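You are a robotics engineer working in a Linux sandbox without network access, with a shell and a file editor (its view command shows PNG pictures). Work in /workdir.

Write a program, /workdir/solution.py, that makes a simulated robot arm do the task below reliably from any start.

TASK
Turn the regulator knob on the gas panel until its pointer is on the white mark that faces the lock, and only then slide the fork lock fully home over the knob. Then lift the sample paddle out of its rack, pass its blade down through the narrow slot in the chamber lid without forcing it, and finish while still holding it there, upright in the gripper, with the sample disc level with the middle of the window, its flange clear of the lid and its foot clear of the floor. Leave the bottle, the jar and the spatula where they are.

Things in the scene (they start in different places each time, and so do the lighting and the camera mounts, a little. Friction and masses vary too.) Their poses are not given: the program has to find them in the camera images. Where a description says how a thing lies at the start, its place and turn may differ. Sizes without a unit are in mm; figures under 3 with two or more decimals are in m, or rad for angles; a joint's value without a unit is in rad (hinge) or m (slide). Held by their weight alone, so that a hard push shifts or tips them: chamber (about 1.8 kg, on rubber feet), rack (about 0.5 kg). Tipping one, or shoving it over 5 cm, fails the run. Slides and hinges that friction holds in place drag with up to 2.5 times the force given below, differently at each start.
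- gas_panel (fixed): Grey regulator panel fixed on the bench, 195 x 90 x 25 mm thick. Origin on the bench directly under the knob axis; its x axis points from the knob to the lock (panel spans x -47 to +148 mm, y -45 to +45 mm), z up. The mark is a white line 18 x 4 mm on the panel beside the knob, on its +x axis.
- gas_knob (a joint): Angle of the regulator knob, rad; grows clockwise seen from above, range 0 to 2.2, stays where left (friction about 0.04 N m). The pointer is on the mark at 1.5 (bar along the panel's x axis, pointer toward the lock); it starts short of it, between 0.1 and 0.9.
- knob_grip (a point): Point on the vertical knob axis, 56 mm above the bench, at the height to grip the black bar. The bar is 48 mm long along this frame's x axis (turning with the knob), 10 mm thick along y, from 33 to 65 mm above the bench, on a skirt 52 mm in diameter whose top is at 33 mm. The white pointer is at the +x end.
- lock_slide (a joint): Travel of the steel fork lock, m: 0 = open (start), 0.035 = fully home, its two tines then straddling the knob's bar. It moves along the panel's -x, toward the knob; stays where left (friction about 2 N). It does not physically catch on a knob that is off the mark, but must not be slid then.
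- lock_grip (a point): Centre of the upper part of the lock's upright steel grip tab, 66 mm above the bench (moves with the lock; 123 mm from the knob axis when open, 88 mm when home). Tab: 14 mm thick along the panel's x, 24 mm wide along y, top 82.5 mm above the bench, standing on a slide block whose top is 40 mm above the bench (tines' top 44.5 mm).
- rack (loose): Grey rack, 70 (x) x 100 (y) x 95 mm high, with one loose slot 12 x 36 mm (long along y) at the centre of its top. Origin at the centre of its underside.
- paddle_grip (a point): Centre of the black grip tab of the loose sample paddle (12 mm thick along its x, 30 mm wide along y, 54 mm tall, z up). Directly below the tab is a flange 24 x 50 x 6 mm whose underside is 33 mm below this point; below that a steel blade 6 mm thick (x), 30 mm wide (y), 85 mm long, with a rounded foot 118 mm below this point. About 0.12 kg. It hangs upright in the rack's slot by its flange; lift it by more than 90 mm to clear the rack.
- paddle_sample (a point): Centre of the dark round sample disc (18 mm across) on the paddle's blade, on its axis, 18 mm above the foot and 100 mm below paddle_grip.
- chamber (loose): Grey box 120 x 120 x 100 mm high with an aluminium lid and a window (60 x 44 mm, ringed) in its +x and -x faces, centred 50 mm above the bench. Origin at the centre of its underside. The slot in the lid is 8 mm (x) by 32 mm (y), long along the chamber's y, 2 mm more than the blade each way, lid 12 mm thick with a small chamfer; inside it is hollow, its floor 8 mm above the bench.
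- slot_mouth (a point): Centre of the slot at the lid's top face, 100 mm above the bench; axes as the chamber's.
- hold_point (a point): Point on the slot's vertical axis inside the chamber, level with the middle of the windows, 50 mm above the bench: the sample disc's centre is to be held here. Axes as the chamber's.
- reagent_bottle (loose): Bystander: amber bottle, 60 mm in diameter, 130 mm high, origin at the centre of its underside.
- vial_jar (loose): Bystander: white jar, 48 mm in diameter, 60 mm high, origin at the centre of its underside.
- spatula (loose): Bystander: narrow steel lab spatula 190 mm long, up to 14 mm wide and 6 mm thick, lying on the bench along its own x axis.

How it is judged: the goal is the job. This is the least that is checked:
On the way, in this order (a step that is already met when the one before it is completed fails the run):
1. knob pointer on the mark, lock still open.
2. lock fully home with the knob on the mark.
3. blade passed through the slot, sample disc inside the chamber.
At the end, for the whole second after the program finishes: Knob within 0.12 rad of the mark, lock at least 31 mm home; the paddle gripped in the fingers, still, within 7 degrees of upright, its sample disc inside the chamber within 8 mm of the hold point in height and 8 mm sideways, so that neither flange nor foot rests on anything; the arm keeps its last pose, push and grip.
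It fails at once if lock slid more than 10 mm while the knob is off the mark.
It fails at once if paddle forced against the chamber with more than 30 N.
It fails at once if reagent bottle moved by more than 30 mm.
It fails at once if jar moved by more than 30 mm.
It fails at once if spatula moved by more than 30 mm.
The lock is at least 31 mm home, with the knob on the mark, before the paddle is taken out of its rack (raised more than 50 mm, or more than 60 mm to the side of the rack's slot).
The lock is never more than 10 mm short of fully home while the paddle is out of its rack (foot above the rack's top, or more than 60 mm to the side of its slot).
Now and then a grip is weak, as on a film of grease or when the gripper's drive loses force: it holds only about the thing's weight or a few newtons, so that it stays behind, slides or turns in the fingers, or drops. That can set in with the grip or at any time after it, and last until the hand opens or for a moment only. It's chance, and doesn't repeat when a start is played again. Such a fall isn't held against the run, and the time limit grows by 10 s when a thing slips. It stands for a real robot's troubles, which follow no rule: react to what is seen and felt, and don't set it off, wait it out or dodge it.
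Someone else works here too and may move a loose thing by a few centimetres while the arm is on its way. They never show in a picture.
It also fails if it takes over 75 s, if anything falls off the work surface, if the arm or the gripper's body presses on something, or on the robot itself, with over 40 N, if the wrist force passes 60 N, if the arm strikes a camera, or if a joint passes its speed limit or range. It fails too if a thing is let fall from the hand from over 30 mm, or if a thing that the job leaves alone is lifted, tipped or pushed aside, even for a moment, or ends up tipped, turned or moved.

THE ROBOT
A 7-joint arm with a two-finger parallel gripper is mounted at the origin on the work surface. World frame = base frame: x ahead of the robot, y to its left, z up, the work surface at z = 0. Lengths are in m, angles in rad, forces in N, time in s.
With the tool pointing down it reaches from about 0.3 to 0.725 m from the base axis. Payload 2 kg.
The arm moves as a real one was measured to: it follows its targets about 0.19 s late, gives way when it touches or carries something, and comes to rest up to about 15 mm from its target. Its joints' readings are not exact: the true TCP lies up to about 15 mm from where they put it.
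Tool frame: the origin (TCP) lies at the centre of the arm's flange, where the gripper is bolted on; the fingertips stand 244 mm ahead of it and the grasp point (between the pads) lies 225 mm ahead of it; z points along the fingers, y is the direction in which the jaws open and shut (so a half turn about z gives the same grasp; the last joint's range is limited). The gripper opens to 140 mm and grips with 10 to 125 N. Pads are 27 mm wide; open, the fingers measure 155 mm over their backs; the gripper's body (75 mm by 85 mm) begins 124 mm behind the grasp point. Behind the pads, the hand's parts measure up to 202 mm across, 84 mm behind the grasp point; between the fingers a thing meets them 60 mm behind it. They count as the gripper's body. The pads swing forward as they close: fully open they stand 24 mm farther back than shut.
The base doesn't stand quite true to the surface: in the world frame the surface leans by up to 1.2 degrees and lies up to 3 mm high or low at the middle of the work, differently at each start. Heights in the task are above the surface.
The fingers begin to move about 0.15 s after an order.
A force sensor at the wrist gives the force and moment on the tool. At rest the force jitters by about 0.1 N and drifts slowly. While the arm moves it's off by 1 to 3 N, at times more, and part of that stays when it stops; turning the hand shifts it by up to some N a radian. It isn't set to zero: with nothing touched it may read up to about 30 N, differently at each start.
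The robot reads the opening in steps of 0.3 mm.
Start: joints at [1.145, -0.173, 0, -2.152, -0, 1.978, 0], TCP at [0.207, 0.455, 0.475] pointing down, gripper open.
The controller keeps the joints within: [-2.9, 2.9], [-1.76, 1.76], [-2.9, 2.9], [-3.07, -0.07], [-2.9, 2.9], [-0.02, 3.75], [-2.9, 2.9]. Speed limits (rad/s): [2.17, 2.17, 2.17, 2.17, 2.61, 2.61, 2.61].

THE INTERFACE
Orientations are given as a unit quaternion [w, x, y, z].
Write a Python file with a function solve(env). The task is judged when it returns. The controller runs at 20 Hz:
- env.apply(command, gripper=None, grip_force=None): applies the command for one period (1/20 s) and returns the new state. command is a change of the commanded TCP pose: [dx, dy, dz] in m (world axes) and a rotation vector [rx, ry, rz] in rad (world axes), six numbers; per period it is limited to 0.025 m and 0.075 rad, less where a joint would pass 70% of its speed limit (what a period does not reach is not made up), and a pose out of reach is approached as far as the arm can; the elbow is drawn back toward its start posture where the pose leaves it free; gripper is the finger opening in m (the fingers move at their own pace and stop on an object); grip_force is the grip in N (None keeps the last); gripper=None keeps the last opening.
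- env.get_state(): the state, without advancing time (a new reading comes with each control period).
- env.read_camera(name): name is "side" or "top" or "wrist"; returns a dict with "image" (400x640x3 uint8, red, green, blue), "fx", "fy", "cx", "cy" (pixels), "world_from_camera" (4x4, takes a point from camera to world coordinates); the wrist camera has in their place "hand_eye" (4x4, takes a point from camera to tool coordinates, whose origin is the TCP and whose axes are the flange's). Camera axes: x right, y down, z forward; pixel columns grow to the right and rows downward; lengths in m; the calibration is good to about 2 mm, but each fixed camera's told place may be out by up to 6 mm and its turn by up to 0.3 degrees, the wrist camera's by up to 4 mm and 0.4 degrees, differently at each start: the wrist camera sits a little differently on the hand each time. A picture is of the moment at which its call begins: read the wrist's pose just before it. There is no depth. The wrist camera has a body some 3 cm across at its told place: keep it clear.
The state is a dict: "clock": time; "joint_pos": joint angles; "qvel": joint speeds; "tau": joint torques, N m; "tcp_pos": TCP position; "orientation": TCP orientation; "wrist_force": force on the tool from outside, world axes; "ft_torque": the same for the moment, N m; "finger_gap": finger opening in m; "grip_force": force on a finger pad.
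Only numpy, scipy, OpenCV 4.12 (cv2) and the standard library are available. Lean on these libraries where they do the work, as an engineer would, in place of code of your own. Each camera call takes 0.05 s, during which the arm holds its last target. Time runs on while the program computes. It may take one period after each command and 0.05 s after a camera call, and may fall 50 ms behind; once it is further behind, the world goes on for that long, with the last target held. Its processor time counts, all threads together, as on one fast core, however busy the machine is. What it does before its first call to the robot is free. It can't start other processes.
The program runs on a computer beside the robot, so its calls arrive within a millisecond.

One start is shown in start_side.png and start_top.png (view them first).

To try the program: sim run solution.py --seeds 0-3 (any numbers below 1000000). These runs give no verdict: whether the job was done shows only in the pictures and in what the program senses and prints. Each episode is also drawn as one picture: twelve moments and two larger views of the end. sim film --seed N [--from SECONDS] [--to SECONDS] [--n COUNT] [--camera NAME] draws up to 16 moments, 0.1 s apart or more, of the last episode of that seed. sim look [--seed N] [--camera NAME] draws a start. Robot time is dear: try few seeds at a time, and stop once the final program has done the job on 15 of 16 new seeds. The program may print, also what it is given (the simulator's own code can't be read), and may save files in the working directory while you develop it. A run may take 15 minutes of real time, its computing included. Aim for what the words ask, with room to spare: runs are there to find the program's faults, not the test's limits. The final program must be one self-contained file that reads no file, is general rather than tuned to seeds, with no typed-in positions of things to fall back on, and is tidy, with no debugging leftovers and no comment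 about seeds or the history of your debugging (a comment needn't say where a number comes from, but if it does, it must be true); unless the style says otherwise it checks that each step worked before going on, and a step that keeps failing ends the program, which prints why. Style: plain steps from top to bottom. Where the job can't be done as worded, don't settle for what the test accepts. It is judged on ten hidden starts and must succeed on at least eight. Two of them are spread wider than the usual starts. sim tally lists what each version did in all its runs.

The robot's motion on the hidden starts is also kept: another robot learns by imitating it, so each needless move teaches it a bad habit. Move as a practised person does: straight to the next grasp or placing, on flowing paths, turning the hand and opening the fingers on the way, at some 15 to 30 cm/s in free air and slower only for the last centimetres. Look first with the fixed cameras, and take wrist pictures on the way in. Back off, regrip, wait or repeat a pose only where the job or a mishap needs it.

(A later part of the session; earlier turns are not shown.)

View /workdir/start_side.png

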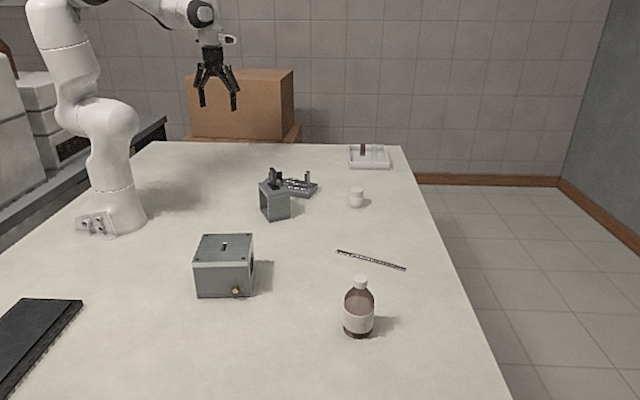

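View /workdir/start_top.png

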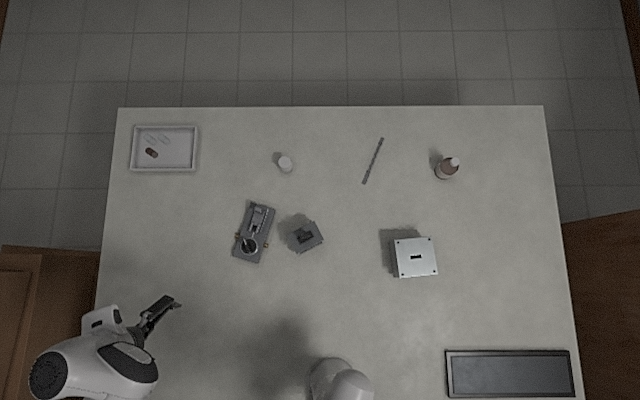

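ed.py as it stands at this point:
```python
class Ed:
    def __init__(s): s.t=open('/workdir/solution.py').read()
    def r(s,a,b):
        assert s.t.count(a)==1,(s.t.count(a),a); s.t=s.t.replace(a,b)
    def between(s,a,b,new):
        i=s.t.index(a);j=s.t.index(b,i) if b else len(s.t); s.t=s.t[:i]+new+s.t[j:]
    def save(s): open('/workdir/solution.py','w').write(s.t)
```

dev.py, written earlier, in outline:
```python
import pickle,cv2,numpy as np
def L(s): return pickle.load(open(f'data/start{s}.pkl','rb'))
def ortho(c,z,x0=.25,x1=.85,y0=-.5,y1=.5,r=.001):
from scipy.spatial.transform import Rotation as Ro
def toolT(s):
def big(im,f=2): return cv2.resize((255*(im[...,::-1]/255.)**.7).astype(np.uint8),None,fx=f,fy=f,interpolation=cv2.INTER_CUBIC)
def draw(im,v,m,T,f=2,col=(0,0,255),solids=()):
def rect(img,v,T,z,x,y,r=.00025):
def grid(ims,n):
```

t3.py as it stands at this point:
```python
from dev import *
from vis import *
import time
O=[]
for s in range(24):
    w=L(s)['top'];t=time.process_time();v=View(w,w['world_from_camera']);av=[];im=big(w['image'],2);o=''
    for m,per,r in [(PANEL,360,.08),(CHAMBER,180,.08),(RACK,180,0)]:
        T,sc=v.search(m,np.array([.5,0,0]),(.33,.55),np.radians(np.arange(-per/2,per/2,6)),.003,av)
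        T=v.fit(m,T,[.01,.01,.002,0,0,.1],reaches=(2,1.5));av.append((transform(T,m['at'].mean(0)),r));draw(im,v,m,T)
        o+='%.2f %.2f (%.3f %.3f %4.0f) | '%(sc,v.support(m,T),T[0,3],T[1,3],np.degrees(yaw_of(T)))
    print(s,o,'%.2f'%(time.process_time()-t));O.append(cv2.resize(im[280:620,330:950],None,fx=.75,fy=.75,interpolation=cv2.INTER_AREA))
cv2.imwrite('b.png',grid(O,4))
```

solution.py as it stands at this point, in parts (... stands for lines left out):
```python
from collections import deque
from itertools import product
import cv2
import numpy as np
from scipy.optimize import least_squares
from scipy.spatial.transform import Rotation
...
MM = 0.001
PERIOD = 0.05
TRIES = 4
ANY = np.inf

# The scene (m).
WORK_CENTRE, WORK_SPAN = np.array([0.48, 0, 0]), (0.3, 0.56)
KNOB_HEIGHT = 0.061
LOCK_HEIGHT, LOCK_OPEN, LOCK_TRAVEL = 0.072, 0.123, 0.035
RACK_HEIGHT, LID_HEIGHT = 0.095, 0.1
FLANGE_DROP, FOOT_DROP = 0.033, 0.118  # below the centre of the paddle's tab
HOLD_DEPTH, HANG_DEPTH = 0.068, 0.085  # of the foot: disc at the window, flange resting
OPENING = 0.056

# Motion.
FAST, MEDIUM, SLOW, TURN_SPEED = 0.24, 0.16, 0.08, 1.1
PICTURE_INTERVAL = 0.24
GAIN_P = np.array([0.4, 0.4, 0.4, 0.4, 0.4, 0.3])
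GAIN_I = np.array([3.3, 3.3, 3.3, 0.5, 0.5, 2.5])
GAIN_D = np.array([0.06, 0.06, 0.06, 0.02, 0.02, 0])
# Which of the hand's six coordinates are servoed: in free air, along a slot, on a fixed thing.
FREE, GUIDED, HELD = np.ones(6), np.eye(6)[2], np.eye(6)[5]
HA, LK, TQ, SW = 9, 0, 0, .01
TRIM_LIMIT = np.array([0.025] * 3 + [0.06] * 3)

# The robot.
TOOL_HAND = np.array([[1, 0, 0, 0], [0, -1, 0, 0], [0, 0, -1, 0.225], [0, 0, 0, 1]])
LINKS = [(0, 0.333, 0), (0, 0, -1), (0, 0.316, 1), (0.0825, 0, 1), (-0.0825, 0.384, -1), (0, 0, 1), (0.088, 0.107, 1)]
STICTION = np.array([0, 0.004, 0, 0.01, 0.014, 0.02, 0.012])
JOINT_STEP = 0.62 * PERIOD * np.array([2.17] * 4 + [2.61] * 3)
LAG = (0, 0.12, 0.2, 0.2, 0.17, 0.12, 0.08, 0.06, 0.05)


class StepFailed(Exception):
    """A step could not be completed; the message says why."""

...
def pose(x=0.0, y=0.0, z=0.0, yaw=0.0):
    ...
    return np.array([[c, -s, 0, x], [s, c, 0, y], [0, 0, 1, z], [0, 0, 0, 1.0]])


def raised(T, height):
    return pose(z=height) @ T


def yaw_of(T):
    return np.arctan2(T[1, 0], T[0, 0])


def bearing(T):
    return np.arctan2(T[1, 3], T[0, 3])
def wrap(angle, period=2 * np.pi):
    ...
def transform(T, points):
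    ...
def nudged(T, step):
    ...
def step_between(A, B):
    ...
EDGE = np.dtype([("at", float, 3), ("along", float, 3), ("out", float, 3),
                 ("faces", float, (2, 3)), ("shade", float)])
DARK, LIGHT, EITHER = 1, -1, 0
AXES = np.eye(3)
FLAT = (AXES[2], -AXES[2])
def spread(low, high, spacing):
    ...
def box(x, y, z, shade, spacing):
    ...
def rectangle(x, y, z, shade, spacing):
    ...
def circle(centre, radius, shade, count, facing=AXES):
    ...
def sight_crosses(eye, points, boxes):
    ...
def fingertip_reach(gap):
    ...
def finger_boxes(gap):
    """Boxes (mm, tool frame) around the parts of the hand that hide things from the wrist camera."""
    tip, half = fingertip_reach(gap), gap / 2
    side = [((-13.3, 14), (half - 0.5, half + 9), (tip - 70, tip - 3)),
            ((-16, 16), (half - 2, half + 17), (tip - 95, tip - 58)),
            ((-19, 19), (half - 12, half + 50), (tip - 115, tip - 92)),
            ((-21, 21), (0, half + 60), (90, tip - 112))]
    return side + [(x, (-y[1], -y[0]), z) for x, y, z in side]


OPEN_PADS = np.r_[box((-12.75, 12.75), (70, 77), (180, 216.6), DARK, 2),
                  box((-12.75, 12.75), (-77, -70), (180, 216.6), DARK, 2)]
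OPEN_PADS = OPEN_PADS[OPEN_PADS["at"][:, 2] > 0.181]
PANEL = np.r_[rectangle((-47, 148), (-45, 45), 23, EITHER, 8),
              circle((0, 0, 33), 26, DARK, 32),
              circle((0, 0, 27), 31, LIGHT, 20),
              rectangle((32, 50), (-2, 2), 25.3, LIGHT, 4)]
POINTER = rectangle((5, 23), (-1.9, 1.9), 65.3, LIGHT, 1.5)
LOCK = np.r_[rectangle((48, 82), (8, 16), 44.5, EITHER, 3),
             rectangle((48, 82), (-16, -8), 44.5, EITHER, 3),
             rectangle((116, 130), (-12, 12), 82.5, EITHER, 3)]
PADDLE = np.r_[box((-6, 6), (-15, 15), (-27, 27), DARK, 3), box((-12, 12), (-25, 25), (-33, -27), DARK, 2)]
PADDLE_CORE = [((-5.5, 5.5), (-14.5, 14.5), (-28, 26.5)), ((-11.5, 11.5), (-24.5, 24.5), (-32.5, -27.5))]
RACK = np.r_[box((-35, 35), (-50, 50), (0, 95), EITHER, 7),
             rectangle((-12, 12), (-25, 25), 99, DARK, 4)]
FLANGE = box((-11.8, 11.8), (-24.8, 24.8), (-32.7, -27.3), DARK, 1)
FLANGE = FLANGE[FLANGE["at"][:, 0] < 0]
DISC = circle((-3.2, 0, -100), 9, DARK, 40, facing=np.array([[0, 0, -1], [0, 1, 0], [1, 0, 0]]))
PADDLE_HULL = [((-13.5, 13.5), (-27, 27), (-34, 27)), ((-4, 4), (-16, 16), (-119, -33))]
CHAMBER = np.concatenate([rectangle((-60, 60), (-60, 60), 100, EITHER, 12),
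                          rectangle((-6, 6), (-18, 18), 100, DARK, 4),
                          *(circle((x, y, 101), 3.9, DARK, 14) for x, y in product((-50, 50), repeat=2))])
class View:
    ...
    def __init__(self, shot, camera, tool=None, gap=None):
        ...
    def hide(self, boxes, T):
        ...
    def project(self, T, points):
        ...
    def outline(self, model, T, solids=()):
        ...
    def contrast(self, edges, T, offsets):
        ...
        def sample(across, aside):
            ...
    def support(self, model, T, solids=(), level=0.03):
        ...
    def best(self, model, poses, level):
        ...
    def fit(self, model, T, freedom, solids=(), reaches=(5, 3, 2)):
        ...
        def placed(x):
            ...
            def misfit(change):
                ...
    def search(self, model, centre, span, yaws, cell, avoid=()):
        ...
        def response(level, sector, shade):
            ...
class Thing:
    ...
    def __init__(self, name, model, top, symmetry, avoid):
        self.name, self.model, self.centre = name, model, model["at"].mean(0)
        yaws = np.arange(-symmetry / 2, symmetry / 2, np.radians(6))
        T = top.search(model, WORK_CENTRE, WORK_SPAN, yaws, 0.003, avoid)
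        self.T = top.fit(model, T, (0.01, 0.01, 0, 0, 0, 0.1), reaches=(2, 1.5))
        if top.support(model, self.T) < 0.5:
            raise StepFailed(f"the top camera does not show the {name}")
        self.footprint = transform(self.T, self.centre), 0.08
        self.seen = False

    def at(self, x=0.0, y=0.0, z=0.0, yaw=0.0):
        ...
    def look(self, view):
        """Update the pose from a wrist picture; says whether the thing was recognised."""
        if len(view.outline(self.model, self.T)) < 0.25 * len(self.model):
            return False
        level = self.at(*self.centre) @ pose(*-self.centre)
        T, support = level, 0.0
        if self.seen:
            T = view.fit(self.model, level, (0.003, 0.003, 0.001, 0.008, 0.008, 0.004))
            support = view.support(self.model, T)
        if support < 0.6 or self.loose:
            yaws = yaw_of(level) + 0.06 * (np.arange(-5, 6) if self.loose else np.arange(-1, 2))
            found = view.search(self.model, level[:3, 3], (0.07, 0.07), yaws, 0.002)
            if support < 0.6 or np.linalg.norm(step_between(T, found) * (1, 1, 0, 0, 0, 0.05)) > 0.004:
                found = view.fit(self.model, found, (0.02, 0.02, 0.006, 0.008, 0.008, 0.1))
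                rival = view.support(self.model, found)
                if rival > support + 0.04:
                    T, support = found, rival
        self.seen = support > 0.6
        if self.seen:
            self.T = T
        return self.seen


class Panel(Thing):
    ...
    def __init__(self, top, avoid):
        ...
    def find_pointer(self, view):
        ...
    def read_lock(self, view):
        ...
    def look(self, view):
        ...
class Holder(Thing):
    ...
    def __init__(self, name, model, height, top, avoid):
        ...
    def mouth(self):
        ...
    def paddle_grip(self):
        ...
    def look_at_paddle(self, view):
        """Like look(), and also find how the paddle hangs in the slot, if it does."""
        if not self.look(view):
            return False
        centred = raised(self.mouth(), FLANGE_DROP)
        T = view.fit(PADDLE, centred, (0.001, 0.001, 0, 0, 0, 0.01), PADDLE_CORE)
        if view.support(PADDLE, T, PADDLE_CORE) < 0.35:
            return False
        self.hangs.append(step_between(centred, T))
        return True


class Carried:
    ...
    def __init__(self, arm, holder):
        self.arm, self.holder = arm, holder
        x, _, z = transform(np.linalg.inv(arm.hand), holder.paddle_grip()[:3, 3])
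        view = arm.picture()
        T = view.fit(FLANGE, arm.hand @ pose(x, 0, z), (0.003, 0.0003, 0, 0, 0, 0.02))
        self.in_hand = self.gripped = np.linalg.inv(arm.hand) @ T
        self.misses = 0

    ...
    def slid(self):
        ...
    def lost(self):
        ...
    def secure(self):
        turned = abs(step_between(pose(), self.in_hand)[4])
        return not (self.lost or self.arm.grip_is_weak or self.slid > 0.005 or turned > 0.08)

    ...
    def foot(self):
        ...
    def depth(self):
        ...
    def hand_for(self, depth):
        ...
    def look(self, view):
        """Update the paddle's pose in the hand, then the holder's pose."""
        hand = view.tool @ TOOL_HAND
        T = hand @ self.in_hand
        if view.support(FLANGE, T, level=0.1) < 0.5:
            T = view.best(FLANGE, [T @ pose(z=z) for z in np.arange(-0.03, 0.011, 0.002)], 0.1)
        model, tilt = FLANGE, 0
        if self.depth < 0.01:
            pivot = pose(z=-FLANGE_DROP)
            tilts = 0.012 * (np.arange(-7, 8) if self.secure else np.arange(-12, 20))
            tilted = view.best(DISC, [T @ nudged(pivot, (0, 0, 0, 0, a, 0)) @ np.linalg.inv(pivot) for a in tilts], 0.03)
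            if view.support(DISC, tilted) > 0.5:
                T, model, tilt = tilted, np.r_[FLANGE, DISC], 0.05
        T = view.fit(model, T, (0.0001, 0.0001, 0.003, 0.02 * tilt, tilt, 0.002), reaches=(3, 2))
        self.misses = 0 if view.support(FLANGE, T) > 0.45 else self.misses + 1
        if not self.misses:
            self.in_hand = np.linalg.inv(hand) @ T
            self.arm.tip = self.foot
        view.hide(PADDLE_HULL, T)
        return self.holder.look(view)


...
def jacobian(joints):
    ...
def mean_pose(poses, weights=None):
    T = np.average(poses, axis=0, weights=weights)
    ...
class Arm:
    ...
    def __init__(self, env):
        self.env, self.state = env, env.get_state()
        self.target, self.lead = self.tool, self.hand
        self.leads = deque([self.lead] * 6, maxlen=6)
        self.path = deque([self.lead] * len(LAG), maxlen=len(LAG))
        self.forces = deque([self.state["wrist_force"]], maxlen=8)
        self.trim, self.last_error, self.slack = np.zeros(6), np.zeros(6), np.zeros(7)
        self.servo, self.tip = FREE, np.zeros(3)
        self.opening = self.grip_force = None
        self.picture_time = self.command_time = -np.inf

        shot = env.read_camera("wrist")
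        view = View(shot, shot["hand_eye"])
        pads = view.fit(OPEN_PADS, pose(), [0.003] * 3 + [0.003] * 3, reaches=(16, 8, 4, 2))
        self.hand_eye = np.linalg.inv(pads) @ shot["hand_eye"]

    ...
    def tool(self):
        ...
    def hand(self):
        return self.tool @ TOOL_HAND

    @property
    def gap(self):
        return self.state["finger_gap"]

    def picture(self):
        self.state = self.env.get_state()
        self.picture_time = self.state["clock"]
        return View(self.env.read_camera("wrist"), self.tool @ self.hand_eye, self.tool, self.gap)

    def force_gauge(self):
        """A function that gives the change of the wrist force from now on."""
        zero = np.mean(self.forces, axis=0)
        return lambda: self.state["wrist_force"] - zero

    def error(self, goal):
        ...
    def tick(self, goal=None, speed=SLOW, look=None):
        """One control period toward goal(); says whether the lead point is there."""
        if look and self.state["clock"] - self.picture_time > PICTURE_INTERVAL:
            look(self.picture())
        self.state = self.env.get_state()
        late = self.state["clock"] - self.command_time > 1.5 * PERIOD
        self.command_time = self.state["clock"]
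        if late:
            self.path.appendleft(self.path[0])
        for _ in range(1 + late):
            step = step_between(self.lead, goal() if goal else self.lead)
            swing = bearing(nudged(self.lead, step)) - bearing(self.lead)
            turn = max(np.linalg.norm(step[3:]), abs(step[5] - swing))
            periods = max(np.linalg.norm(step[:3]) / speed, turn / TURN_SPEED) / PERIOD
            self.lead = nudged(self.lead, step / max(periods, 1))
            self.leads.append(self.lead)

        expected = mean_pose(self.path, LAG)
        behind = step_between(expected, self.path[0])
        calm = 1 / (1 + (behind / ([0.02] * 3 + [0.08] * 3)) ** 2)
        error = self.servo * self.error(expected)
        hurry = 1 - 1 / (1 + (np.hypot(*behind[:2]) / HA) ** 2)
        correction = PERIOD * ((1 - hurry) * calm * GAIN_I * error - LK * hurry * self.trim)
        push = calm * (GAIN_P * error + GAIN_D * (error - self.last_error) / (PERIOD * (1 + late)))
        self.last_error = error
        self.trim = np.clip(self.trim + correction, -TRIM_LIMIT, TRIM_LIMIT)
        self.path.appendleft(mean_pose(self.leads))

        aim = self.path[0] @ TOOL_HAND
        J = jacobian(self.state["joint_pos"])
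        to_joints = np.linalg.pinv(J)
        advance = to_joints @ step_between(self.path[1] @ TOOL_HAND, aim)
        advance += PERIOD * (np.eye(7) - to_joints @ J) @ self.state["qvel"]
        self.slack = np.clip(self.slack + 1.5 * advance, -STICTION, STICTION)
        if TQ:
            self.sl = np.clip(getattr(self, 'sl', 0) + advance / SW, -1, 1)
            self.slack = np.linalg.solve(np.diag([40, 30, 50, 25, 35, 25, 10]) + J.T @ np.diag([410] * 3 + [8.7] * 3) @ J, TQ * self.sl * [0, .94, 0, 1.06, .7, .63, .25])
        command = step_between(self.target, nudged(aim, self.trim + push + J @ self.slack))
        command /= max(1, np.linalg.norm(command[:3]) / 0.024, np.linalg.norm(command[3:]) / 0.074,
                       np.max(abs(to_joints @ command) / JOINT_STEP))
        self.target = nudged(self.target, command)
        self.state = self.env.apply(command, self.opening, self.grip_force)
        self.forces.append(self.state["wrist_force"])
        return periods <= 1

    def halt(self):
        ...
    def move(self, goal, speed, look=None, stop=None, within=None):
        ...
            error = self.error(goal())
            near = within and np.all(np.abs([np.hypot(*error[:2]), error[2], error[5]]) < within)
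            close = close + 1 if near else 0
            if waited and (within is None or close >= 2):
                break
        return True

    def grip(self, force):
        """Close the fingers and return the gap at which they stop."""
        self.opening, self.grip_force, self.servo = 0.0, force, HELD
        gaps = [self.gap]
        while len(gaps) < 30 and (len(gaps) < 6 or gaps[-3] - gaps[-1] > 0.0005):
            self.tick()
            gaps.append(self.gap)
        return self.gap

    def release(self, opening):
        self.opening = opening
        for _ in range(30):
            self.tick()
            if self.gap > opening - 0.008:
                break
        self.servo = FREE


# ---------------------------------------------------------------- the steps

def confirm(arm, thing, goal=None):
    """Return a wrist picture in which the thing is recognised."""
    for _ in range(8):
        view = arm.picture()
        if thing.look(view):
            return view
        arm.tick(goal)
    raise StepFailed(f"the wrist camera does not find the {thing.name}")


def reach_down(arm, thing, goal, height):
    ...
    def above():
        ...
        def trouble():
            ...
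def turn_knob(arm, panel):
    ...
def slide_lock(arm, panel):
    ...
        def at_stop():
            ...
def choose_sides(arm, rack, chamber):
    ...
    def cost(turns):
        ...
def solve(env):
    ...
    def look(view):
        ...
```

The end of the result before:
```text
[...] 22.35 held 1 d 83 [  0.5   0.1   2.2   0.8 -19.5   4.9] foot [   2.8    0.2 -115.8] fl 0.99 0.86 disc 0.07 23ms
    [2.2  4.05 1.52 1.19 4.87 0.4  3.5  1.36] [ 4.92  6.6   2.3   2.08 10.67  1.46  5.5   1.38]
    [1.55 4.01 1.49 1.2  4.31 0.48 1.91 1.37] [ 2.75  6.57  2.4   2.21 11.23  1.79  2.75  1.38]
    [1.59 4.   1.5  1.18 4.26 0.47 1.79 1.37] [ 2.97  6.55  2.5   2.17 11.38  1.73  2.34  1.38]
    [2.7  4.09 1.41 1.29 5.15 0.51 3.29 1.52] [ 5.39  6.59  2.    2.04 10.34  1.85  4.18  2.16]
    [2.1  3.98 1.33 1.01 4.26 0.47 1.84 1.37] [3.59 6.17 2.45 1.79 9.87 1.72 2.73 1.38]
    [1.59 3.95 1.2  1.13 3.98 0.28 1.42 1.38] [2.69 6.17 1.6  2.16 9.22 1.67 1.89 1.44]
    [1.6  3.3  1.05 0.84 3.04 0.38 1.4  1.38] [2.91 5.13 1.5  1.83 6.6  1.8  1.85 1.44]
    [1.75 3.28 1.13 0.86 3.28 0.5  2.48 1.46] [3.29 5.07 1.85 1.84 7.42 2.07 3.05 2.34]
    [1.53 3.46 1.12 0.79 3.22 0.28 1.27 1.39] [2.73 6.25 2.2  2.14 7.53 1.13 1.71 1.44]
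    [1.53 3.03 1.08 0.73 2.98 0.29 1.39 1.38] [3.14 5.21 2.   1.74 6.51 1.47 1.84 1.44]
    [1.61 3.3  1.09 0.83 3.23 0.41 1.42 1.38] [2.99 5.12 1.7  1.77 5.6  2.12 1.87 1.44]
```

```bash
cd /workdir; export OMP_NUM_THREADS=1 OPENBLAS_NUM_THREADS=1; python3 - <<'E'
from ed import Ed
e=Ed()
e.r("HA, LK, TQ, SW = 9, 0, 0, .01\n","")
e.between("STICTION =","JOINT_STEP","""JOINT_STIFFNESS = np.diag([40, 30, 50, 25, 35, 25, 10])
TOOL_STIFFNESS = np.diag([410, 410, 410, 8.7, 8.7, 8.7])
JOINT_FRICTION = np.array([0, 0.8, 0, 0.9, 0.6, 0.54, 0.21])  # N m, the part that is offset in advance
""")
e.between("# Which of the hand's","TRIM_LIMIT","FREE, ANCHORED = np.ones(6), np.eye(6)[5]  # servoed coordinates: only the yaw while gripping a fixed thing\n")
e.between("        expected = mean_pose","    def move",'''        self.send()
        return periods <= 1

    def feedback(self):
        """PID correction toward where the hand should be by now, faded out at speed."""
        expected = mean_pose(self.path, LAG)
        behind = step_between(expected, self.path[0]) / ([0.02] * 3 + [0.08] * 3)
        gain = self.servo / (1 + behind ** 2)
        error = self.error(expected)
        rate, self.last_error = (error - self.last_error) / self.elapsed, error
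        self.trim += PERIOD * gain * GAIN_I * error / (1 + behind[:2] @ behind[:2])
        self.trim = self.trim.clip(-TRIM_LIMIT, TRIM_LIMIT)
        return self.trim + gain * (GAIN_P * error + GAIN_D * rate)

    def send(self):
        """Command the next point of the path."""
        offset = self.feedback()
        self.path.appendleft(mean_pose(self.leads))
        aim = self.path[0] @ TOOL_HAND
        J = jacobian(self.state["joint_pos"])
        to_joints = np.linalg.pinv(J)
        elbow = PERIOD * (np.eye(7) - to_joints @ J) @ self.state["qvel"]
        advance = to_joints @ step_between(self.path[1] @ TOOL_HAND, aim) + elbow
        self.sense = np.clip(self.sense + advance / 0.004, -1, 1)
        offset += J @ np.linalg.solve(JOINT_STIFFNESS + J.T @ TOOL_STIFFNESS @ J, JOINT_FRICTION * self.sense)

        command = step_between(self.target, nudged(aim, offset))
        command /= max(1, np.linalg.norm(command[:3]) / 0.024, np.linalg.norm(command[3:]) / 0.074,
                       np.max(abs(to_joints @ command) / JOINT_STEP))
        self.target = nudged(self.target, command)
        self.state = self.env.apply(command, self.opening, self.grip_force)
        self.recent.append(self.state)

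    def halt(self):
        """Give up the rest of the path and stay where the hand is."""
        self.lead = pose(*self.hand[:3, 3] - self.lead[:3, 3]) @ self.lead
        for trail in (self.leads, self.path):
            trail.extend([self.lead] * len(trail))
        self.last_error = self.error(self.lead)

''')
e.r("            self.leads.append(self.lead)\n\n","            self.leads.append(self.lead)\n")
e.r('        self.command_time = self.state["clock"]\n','        self.command_time, self.elapsed = self.state["clock"], (1 + late) * PERIOD\n')
e.r("self.last_error, self.slack =","self.last_error, self.sense =")
e.r('self.forces = deque([self.state["wrist_force"]], maxlen=8)','self.recent = deque([self.state], maxlen=8)')
e.r("zero = np.mean(self.forces, axis=0)",'zero = np.mean([state["wrist_force"] for state in self.recent], axis=0)')
e.r("self.opening = self.grip_force = None","self.opening, self.grip_force = OPENING, 40")
e.r("    def picture(self):",'''    @property
    def grip_is_weak(self):
        return all(self.recent[i]["grip_force"] < 0.65 * self.grip_force for i in (-1, -2, -3))

    def picture(self):''')
e.r("force, HELD","force, ANCHORED")
e.r("def release(self, opening):\n        self.opening = opening","def release(self):\n        self.opening = OPENING");e.r("self.gap > opening -","self.gap > OPENING -")
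e.r("                break\n        self.servo = FREE","                break\n        self.servo, self.tip = FREE, np.zeros(3)")
e.r("(-24.8, 24.8), (-32.7","(-25.1, 25.1), (-32.7")
e.between("        view = arm.picture()\n        T = view.fit(FLANGE","    @property\n    def lost",'''        self.in_hand = self.tracked = pose(x, 0, z)
        self.gripped_height = z
        self.misses = 0

    @property
    def slid(self):
        return abs(self.tracked[2, 3] - self.gripped_height)

''')
e.r("self.slid > 0.005","self.slid > 0.006")
e.r("        T = hand @ self.in_hand\n","        T = hand @ self.tracked\n")
e.r("(0.0001, 0.0001, 0.003, 0.02 * tilt, tilt, 0.002), reaches=(3, 2))","(0.0003, 0.0002, 0.003, 0.02 * tilt, tilt, 0.004), reaches=(4, 2))")
e.r("            self.in_hand = np.linalg.inv(hand) @ T\n","""            self.in_hand = self.tracked = np.linalg.inv(hand) @ T
            if self.slid < 0.004:  # the picture tells height less well than the grasp does
                T = raised(T, self.gripped_height - self.tracked[2, 3])
                self.in_hand = np.linalg.inv(hand) @ view.fit(model, T, (0.002, 0.0005, 0, 0, tilt, 0), reaches=(4, 2))
""")
e.r("PADDLE_CORE) < 0.35","PADDLE_CORE) < 0.45")
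e.r("        self.seen = False\n","        self.seen, self.span = False, 0.07\n");e.r("(0.07, 0.07), yaws","(self.span, self.span), yaws")
e.r("        if self.seen:\n            self.T = T\n","        if self.seen:\n            self.T, self.span = T, 0.07\n")
e.between("def confirm",None,'''def confirm(arm, thing, look, what):
    """Return a wrist picture in which look() succeeds, searching ever more widely for the thing."""
    for _ in range(8):
        view = arm.picture()
        if look(view):
            return view
        thing.span += 0.01
        arm.tick()
    raise StepFailed(f"the wrist camera does not find {what}")


def reach_down(arm, thing, look, goal, height, what):
    """Bring the open fingers over goal() and down to it, correcting the aim on the way."""
    def above():
        return raised(goal(), height)

    for _ in range(TRIES):
        if apart(arm.lead, goal()) > 0.006:
            arm.move(above, FAST, look)
        if not thing.seen:
            confirm(arm, thing, look, what)
            continue
        force, planned = arm.force_gauge(), goal()
        if arm.move(goal, SLOW, look, lambda: force()[2] > 10 or apart(planned, goal()) > 0.01,
                    within=(0.003, 0.003, 0.03)):
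            return
        print(f"bumped, or {what} moved: approaching again")
        arm.rise_to(above()[2, 3], MEDIUM, look)
    raise StepFailed(f"the fingers do not get down to {what}")


def turn_knob(arm, panel):
    for _ in range(TRIES):
        reach_down(arm, panel, panel.look, lambda: panel.at(z=KNOB_HEIGHT, yaw=panel.knob), 0.05, "the knob")
        if 0.005 < arm.grip(40) < 0.018:
            arm.move(lambda: panel.at(z=KNOB_HEIGHT), SLOW, within=(ANY, ANY, 0.025))
        arm.release()
        confirm(arm, panel, panel.look, "the knob's pointer")
        print(f"knob {panel.knob:+.3f} rad from the mark")
        if abs(panel.knob) < 0.06:
            return
    raise StepFailed("the knob's pointer does not come onto the mark")


def slide_lock(arm, panel):
    travel = 0.0
    arm.move(lambda: panel.at(x=0.04, z=LOCK_HEIGHT), MEDIUM)
    for _ in range(TRIES):
        arm.move(lambda: panel.at(x=LOCK_OPEN - travel, z=LOCK_HEIGHT), MEDIUM, panel.look,
                 within=(0.003, 0.004, 0.04))
        arm.grip(40)
        force, homeward, start = arm.force_gauge(), -panel.T[:3, 0], arm.hand[:3, 3]
        progress = deque([travel] * 4, maxlen=4)

        def at_stop():
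            progress.append(travel + (arm.hand[:3, 3] - start) @ homeward)
            stalled = progress[-1] > LOCK_TRAVEL - 0.002 and progress[-1] - progress[0] < 0.004
            return stalled or progress[-1] > LOCK_TRAVEL + 0.008 or -force() @ homeward > 16

        arm.move(lambda: panel.at(x=LOCK_OPEN - LOCK_TRAVEL - 0.06, z=LOCK_HEIGHT), 0.07, stop=at_stop)
        arm.halt()
        arm.release()
        travel = panel.read_lock(confirm(arm, panel, panel.look, "the lock"))
        print(f"lock {travel / MM:.1f} mm home, knob {panel.knob:+.3f} rad from the mark")
        if abs(panel.knob) > 0.1:
            raise StepFailed("the knob has left the mark")
        if travel > LOCK_TRAVEL - 0.002:
            return
    raise StepFailed("the lock does not slide home")


def grip_paddle(arm, holder):
    """Grip the paddle where it hangs."""
    for _ in range(TRIES):
        reach_down(arm, holder, holder.look_at_paddle, holder.paddle_grip, 0.08, "the paddle")
        if 0.026 < arm.grip(60) < 0.033:
            arm.servo = FREE
            return Carried(arm, holder)
        arm.release()
        confirm(arm, holder, holder.look_at_paddle, "the paddle")
    raise StepFailed("the fingers do not close on the paddle's tab")


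def let_hang(arm, paddle):
    """After a slip, rest the paddle on its flange and let go, ready for a fresh grip."""
    holder, force = paddle.holder, arm.force_gauge()
    print(f"poor grip ({arm.state['grip_force']:.0f} N, slid {paddle.slid / MM:.0f} mm): regripping at the {holder.name}")
    if not paddle.lost:
        arm.move(lambda: paddle.hand_for(HANG_DEPTH), SLOW, paddle.look, lambda: paddle.lost or force()[2] > 6,
                 within=(ANY, 0.002, ANY))
    arm.release()
    holder.hangs.clear()
    confirm(arm, holder, holder.look_at_paddle, f"the paddle in the {holder.name}: it has dropped")


def lift_paddle(arm, rack):
    arm.rise_to(0.16, FAST)
    for _ in range(TRIES):
        paddle = grip_paddle(arm, rack)
        if arm.rise_to(arm.lead[2, 3] + HANG_DEPTH + 0.05, MEDIUM, paddle.look,
                       lambda: paddle.lost or (not paddle.secure and paddle.depth > 0.035)):
            return paddle
        let_hang(arm, paddle)
    raise StepFailed("the paddle keeps slipping out of the fingers")


def enter_slot(arm, paddle, chamber):
    """Carry the paddle over the chamber and feed its foot into the slot."""
    paddle.holder = chamber
    arm.move(lambda: paddle.hand_for(-0.04), FAST, paddle.look, lambda: paddle.lost)
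    for shift in AIM_SHIFTS:
        if paddle.lost:
            raise StepFailed("the paddle has dropped on the way to the slot")
        if not chamber.seen:
            confirm(arm, chamber, paddle.look, "the chamber")
        if apart(arm.lead, paddle.hand_for(-0.02)) > 0.01:
            arm.move(lambda: paddle.hand_for(-0.02), SLOW, paddle.look)
        force, planned = arm.force_gauge(), chamber.mouth()

        def feed(depth, speed, within):
            return arm.move(lambda: paddle.hand_for(depth) @ pose(*shift), speed, paddle.look,
                            lambda: paddle.lost or force()[2] > 5 or apart(planned, chamber.mouth()) > 0.005, within)

        if feed(-0.005, 0.05, (0.0016, ANY, 0.025)):
            feed(0.025, 0.035, (ANY, 0.014, ANY))
        if paddle.depth > 0.008:
            return
        print("the foot met the lid, or the chamber moved: aiming again")
        arm.rise_to(max(arm.lead[2, 3], paddle.hand_for(-0.02)[2, 3]), SLOW, paddle.look, within=(ANY, 0.008, ANY))
    raise StepFailed("the blade does not go into the slot")


def hold_at_window(arm, paddle, chamber):
    for _ in range(TRIES):
        force = arm.force_gauge()
        arrived = arm.move(lambda: paddle.hand_for(HOLD_DEPTH), 0.06, paddle.look,
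                           lambda: paddle.lost or force()[2] > 8, within=(0.004, 0.0015, ANY))
        paddle.look(arm.picture())
        if not paddle.secure:
            let_hang(arm, paddle)
            paddle = grip_paddle(arm, chamber)
        elif arrived and abs(paddle.depth - HOLD_DEPTH) < 0.003:
            print(f"holding the disc {(HOLD_DEPTH - paddle.depth) / MM:+.1f} mm from the window's middle")
            return
        elif not arrived:
            print("the blade binds in the slot: easing it")
            arm.rise_to(arm.lead[2, 3] + 0.005, SLOW, paddle.look, within=(0.002, 0.002, ANY))
    raise StepFailed("the paddle does not stay at the window's height")


def solve(env):
    shot = env.read_camera("top")
    top = View(shot, shot["world_from_camera"])
    arm = Arm(env)
    top.hide(OPEN_HAND_HULL, arm.tool)
    try:
        panel = Panel(top, [ROBOT_BASE])
        chamber = Holder("chamber", CHAMBER, LID_HEIGHT, top, [ROBOT_BASE, panel.footprint])
        rack = Holder("rack", RACK, RACK_HEIGHT, top, [ROBOT_BASE, panel.footprint, chamber.footprint])
        turn_knob(arm, panel)
        slide_lock(arm, panel)
        paddle = lift_paddle(arm, rack)
        enter_slot(arm, paddle, chamber)
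        hold_at_window(arm, paddle, chamber)
    except StepFailed as why:
        print(f"stopped: {why}")
''')
e.r("    def grip(self",'''    def rise_to(self, height, speed, look=None, stop=None, within=None):
        goal = raised(self.lead, height - self.lead[2, 3])
        return self.move(lambda: goal, speed, look, stop, within)

    def grip(self''')
e.r("def yaw_of",'def apart(A, B):\n    """The horizontal distance between two poses."""\n    return np.linalg.norm(A[:2, 3] - B[:2, 3])\n\n\ndef yaw_of')
e.r("OPENING = 0.056\n","OPENING = 0.056\nAIM_SHIFTS = np.array([(0, 0), (0, 0), (0, 0), (2, 0), (-2, 0), (0, 2), (0, -2)]) * MM  # tries at the slot\n")
e.r("KNOB_HEIGHT = ","ROBOT_BASE = np.zeros(3), 0.25\nKNOB_HEIGHT = ")
e.r("PANEL = np","OPEN_HAND_HULL = [((-45, 45), (-110, 110), (-150, 150)), ((-30, 30), (-95, 95), (150, 235))]\nPANEL = np")
e.save()
E
python3 rp.py 6 7 | grep held | awk 'NR%3==1'
cat > t3.py <<'E'
from dev import *
from solution import *
import sys,time
for s in range(24):
    d=L(s);w=d['top'];t=time.process_time();top=View(w,w['world_from_camera']);top.hide(OPEN_HAND_HULL,toolT(d['state']))
    p=Panel(top,[ROBOT_BASE]);c=Holder('c',CHAMBER,.1,top,[ROBOT_BASE,p.footprint]);k=Holder('r',RACK,.095,top,[ROBOT_BASE,p.footprint,c.footprint])
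    print(s,*['%.2f (%.3f %.3f %4.0f) |'%(top.support(o.model,o.T),*o.T[:2,3],np.degrees(yaw_of(o.T))) for o in (p,c,k)],'%.2f %.2f'%(p.knob,time.process_time()-t))
E
python3 t3.py
```

```text
13.37 held 1 d 84 [-0.4 -0.3 -0.5 -0.  -0.   0.4] foot [  -0.4   -0.3 -118.5] fl 0.96 0.69 disc 0.06 32ms
14.12 held 0 d -33 [-0.3 -0.3  5.6 -0.4 10.  -4.9] foot [  -1.4   -0.3 -112.3] fl 0.95 0.77 disc 0.79 14ms
14.87 held 1 d -39 [ 0.2 -0.4  4.1 -1.  10.6 -7.1] foot [  -1.1   -0.5 -113.9] fl 0.99 0.87 disc 0.89 28ms
15.62 held 1 d -14 [ 1.2 -0.2 -0.5 -1.3 10.8 -8.3] foot [  -0.1   -0.4 -118.5] fl 0.99 0.87 disc 0.88 31ms
16.37 held 1 d 2 [ 1.3 -0.2 -0.5 -1.6 15.4 -7.6] foot [  -0.5   -0.4 -118.4] fl 0.98 0.84 disc 0.84 30ms
17.12 held 1 d 25 [ 1.5 -0.1 -0.5 -1.7 16.  -5.8] foot [  -0.4   -0.3 -118.4] fl 0.99 0.86 disc 0.86 26ms
17.87 held 1 d 66 [ 1.6 -0.1 -0.5 -1.7 16.  -4.8] foot [  -0.3   -0.3 -118.4] fl 0.98 0.82 disc 0.05 27ms
13.75 held 1 d 61 [ 1.5  0.2  0.5  0.  -0.  -1. ] foot [   1.5    0.2 -117.5] fl 0.98 0.81 disc 0.06 27ms
14.50 held 1 d -46 [  1.    0.3   0.6   0.1 -22.    1.2] foot [   3.6    0.3 -117.4] fl 0.99 0.89 disc 0.87 30ms
15.25 held 1 d -44 [  0.9   0.4   0.6   0.1 -24.9   2.6] foot [   3.8    0.4 -117.4] fl 0.99 0.95 disc 0.89 30ms
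16.00 held 1 d -19 [  0.9   0.4   0.6   0.2 -22.9   2.5] foot [   3.6    0.4 -117.4] fl 0.99 0.94 disc 0.89 29ms
16.75 held 1 d -4 [  0.8   0.4   0.5   0.3 -26.4   2.9] foot [   3.9    0.4 -117.4] fl 0.99 0.93 disc 0.80 28ms
17.50 held 1 d -5 [  0.8   0.4   0.5   0.4 -27.4   3.4] foot [   4.     0.4 -117.4] fl 0.99 0.93 disc 0.81 28ms
18.25 held 1 d 8 [  1.1   0.4   0.5   0.3 -18.7   3.7] foot [   3.3    0.4 -117.4] fl 0.99 0.93 disc 0.79 28ms
19.00 held 1 d 39 [  1.1   0.4   0.5   0.3 -18.5   4.1] foot [   3.3    0.4 -117.4] fl 0.99 0.92 disc 0.07 24ms
22.35 held 1 d 85 [  1.    0.4   0.5   0.3 -18.5   3.3] foot [   3.1    0.4 -117.4] fl 0.99 0.86 disc 0.07 25ms
0 0.92 (0.359 0.321   12) | 0.97 (0.432 -0.136   12) | 0.92 (0.540 0.128    2) | 0.80 0.43
1 0.84 (0.450 0.329    5) | 0.95 (0.527 -0.206   -5) | 0.91 (0.516 0.111  -11) | 0.62 0.42
2 0.85 (0.461 0.351   -6) | 0.91 (0.564 -0.221  -23) | 0.94 (0.558 0.000  -19) | 0.68 0.43
3 0.87 (0.467 0.285   29) | 0.91 (0.564 -0.363  -18) | 0.92 (0.498 -0.047    6) | 0.92 0.41
4 0.84 (0.468 0.211   -7) | 0.92 (0.588 -0.329  -17) | 0.89 (0.621 0.003    6) | 1.22 0.42
5 0.89 (0.405 0.177   11) | 0.94 (0.537 0.003  -24) | 0.93 (0.402 -0.148  -16) | 1.34 0.43
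6 0.81 (0.548 0.246  -13) | 0.90 (0.651 -0.087   -8) | 0.85 (0.519 -0.179   19) | 1.04 0.42
7 0.82 (0.492 0.382  -19) | 0.90 (0.528 -0.263   17) | 0.94 (0.567 -0.054  -30) | 0.98 0.43
8 0.88 (0.342 0.406   43) | 0.94 (0.663 -0.092   -7) | 0.85 (0.441 -0.213    8) | 0.98 0.43
9 0.87 (0.504 0.348    2) | 0.92 (0.450 -0.026   22) | 0.85 (0.342 -0.351  -17) | 1.22 0.42
10 0.77 (0.448 0.278   12) | 0.96 (0.546 -0.260   18) | 0.86 (0.426 -0.098  -30) | 0.80 0.43
11 0.78 (0.348 0.375  -13) | 0.91 (0.459 0.135  -19) | 0.91 (0.511 -0.332    1) | 1.28 0.42
12 0.76 (0.485 0.327   -6) | 0.99 (0.485 -0.305  -20) | 0.93 (0.557 -0.114   12) | 1.34 0.44
13 0.88 (0.537 0.327  -24) | 0.88 (0.647 -0.179  -25) | 0.87 (0.531 -0.001  -10) | 1.28 0.41
14 0.75 (0.399 0.186   35) | 0.89 (0.601 0.075   11) | 0.94 (0.450 -0.187  -31) | 1.40 0.43
15 0.77 (0.351 0.267  -11) | 0.92 (0.497 0.084   -7) | 0.88 (0.407 -0.279   -6) | 0.74 0.42
16 0.72 (0.483 0.322  -18) | 0.97 (0.547 -0.268   18) | 0.86 (0.432 0.093   42) | 0.98 0.41
17 0.82 (0.458 0.291    6) | 0.87 (0.429 -0.073    6) | 0.91 (0.509 -0.347    7) | 0.56 0.42
18 0.81 (0.418 0.333    5) | 0.91 (0.488 -0.050    4) | 0.94 (0.447 -0.256   29) | 0.92 0.43
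19 0.71 (0.527 0.319  -12) | 0.92 (0.578 0.012    2) | 0.95 (0.518 -0.230   13) | 0.86 0.41
20 0.81 (0.420 0.294   23) | 0.93 (0.433 0.057   25) | 0.91 (0.559 -0.201  -19) | 1.28 0.42
21 0.79 (0.528 0.321  -17) | 0.86 (0.453 0.079  -19) | 0.94 (0.558 -0.270   -6) | 1.22 0.41
22 0.84 (0.379 0.285   30) | 0.91 (0.516 0.077   17) | 0.90 (0.421 -0.356  -48) | 0.92 0.42
23 0.79 (0.375 0.390    0) | 0.98 (0.571 -0.277  -14) | 0.95 (0.462 -0.052  -18) | 0.86 0.41
```

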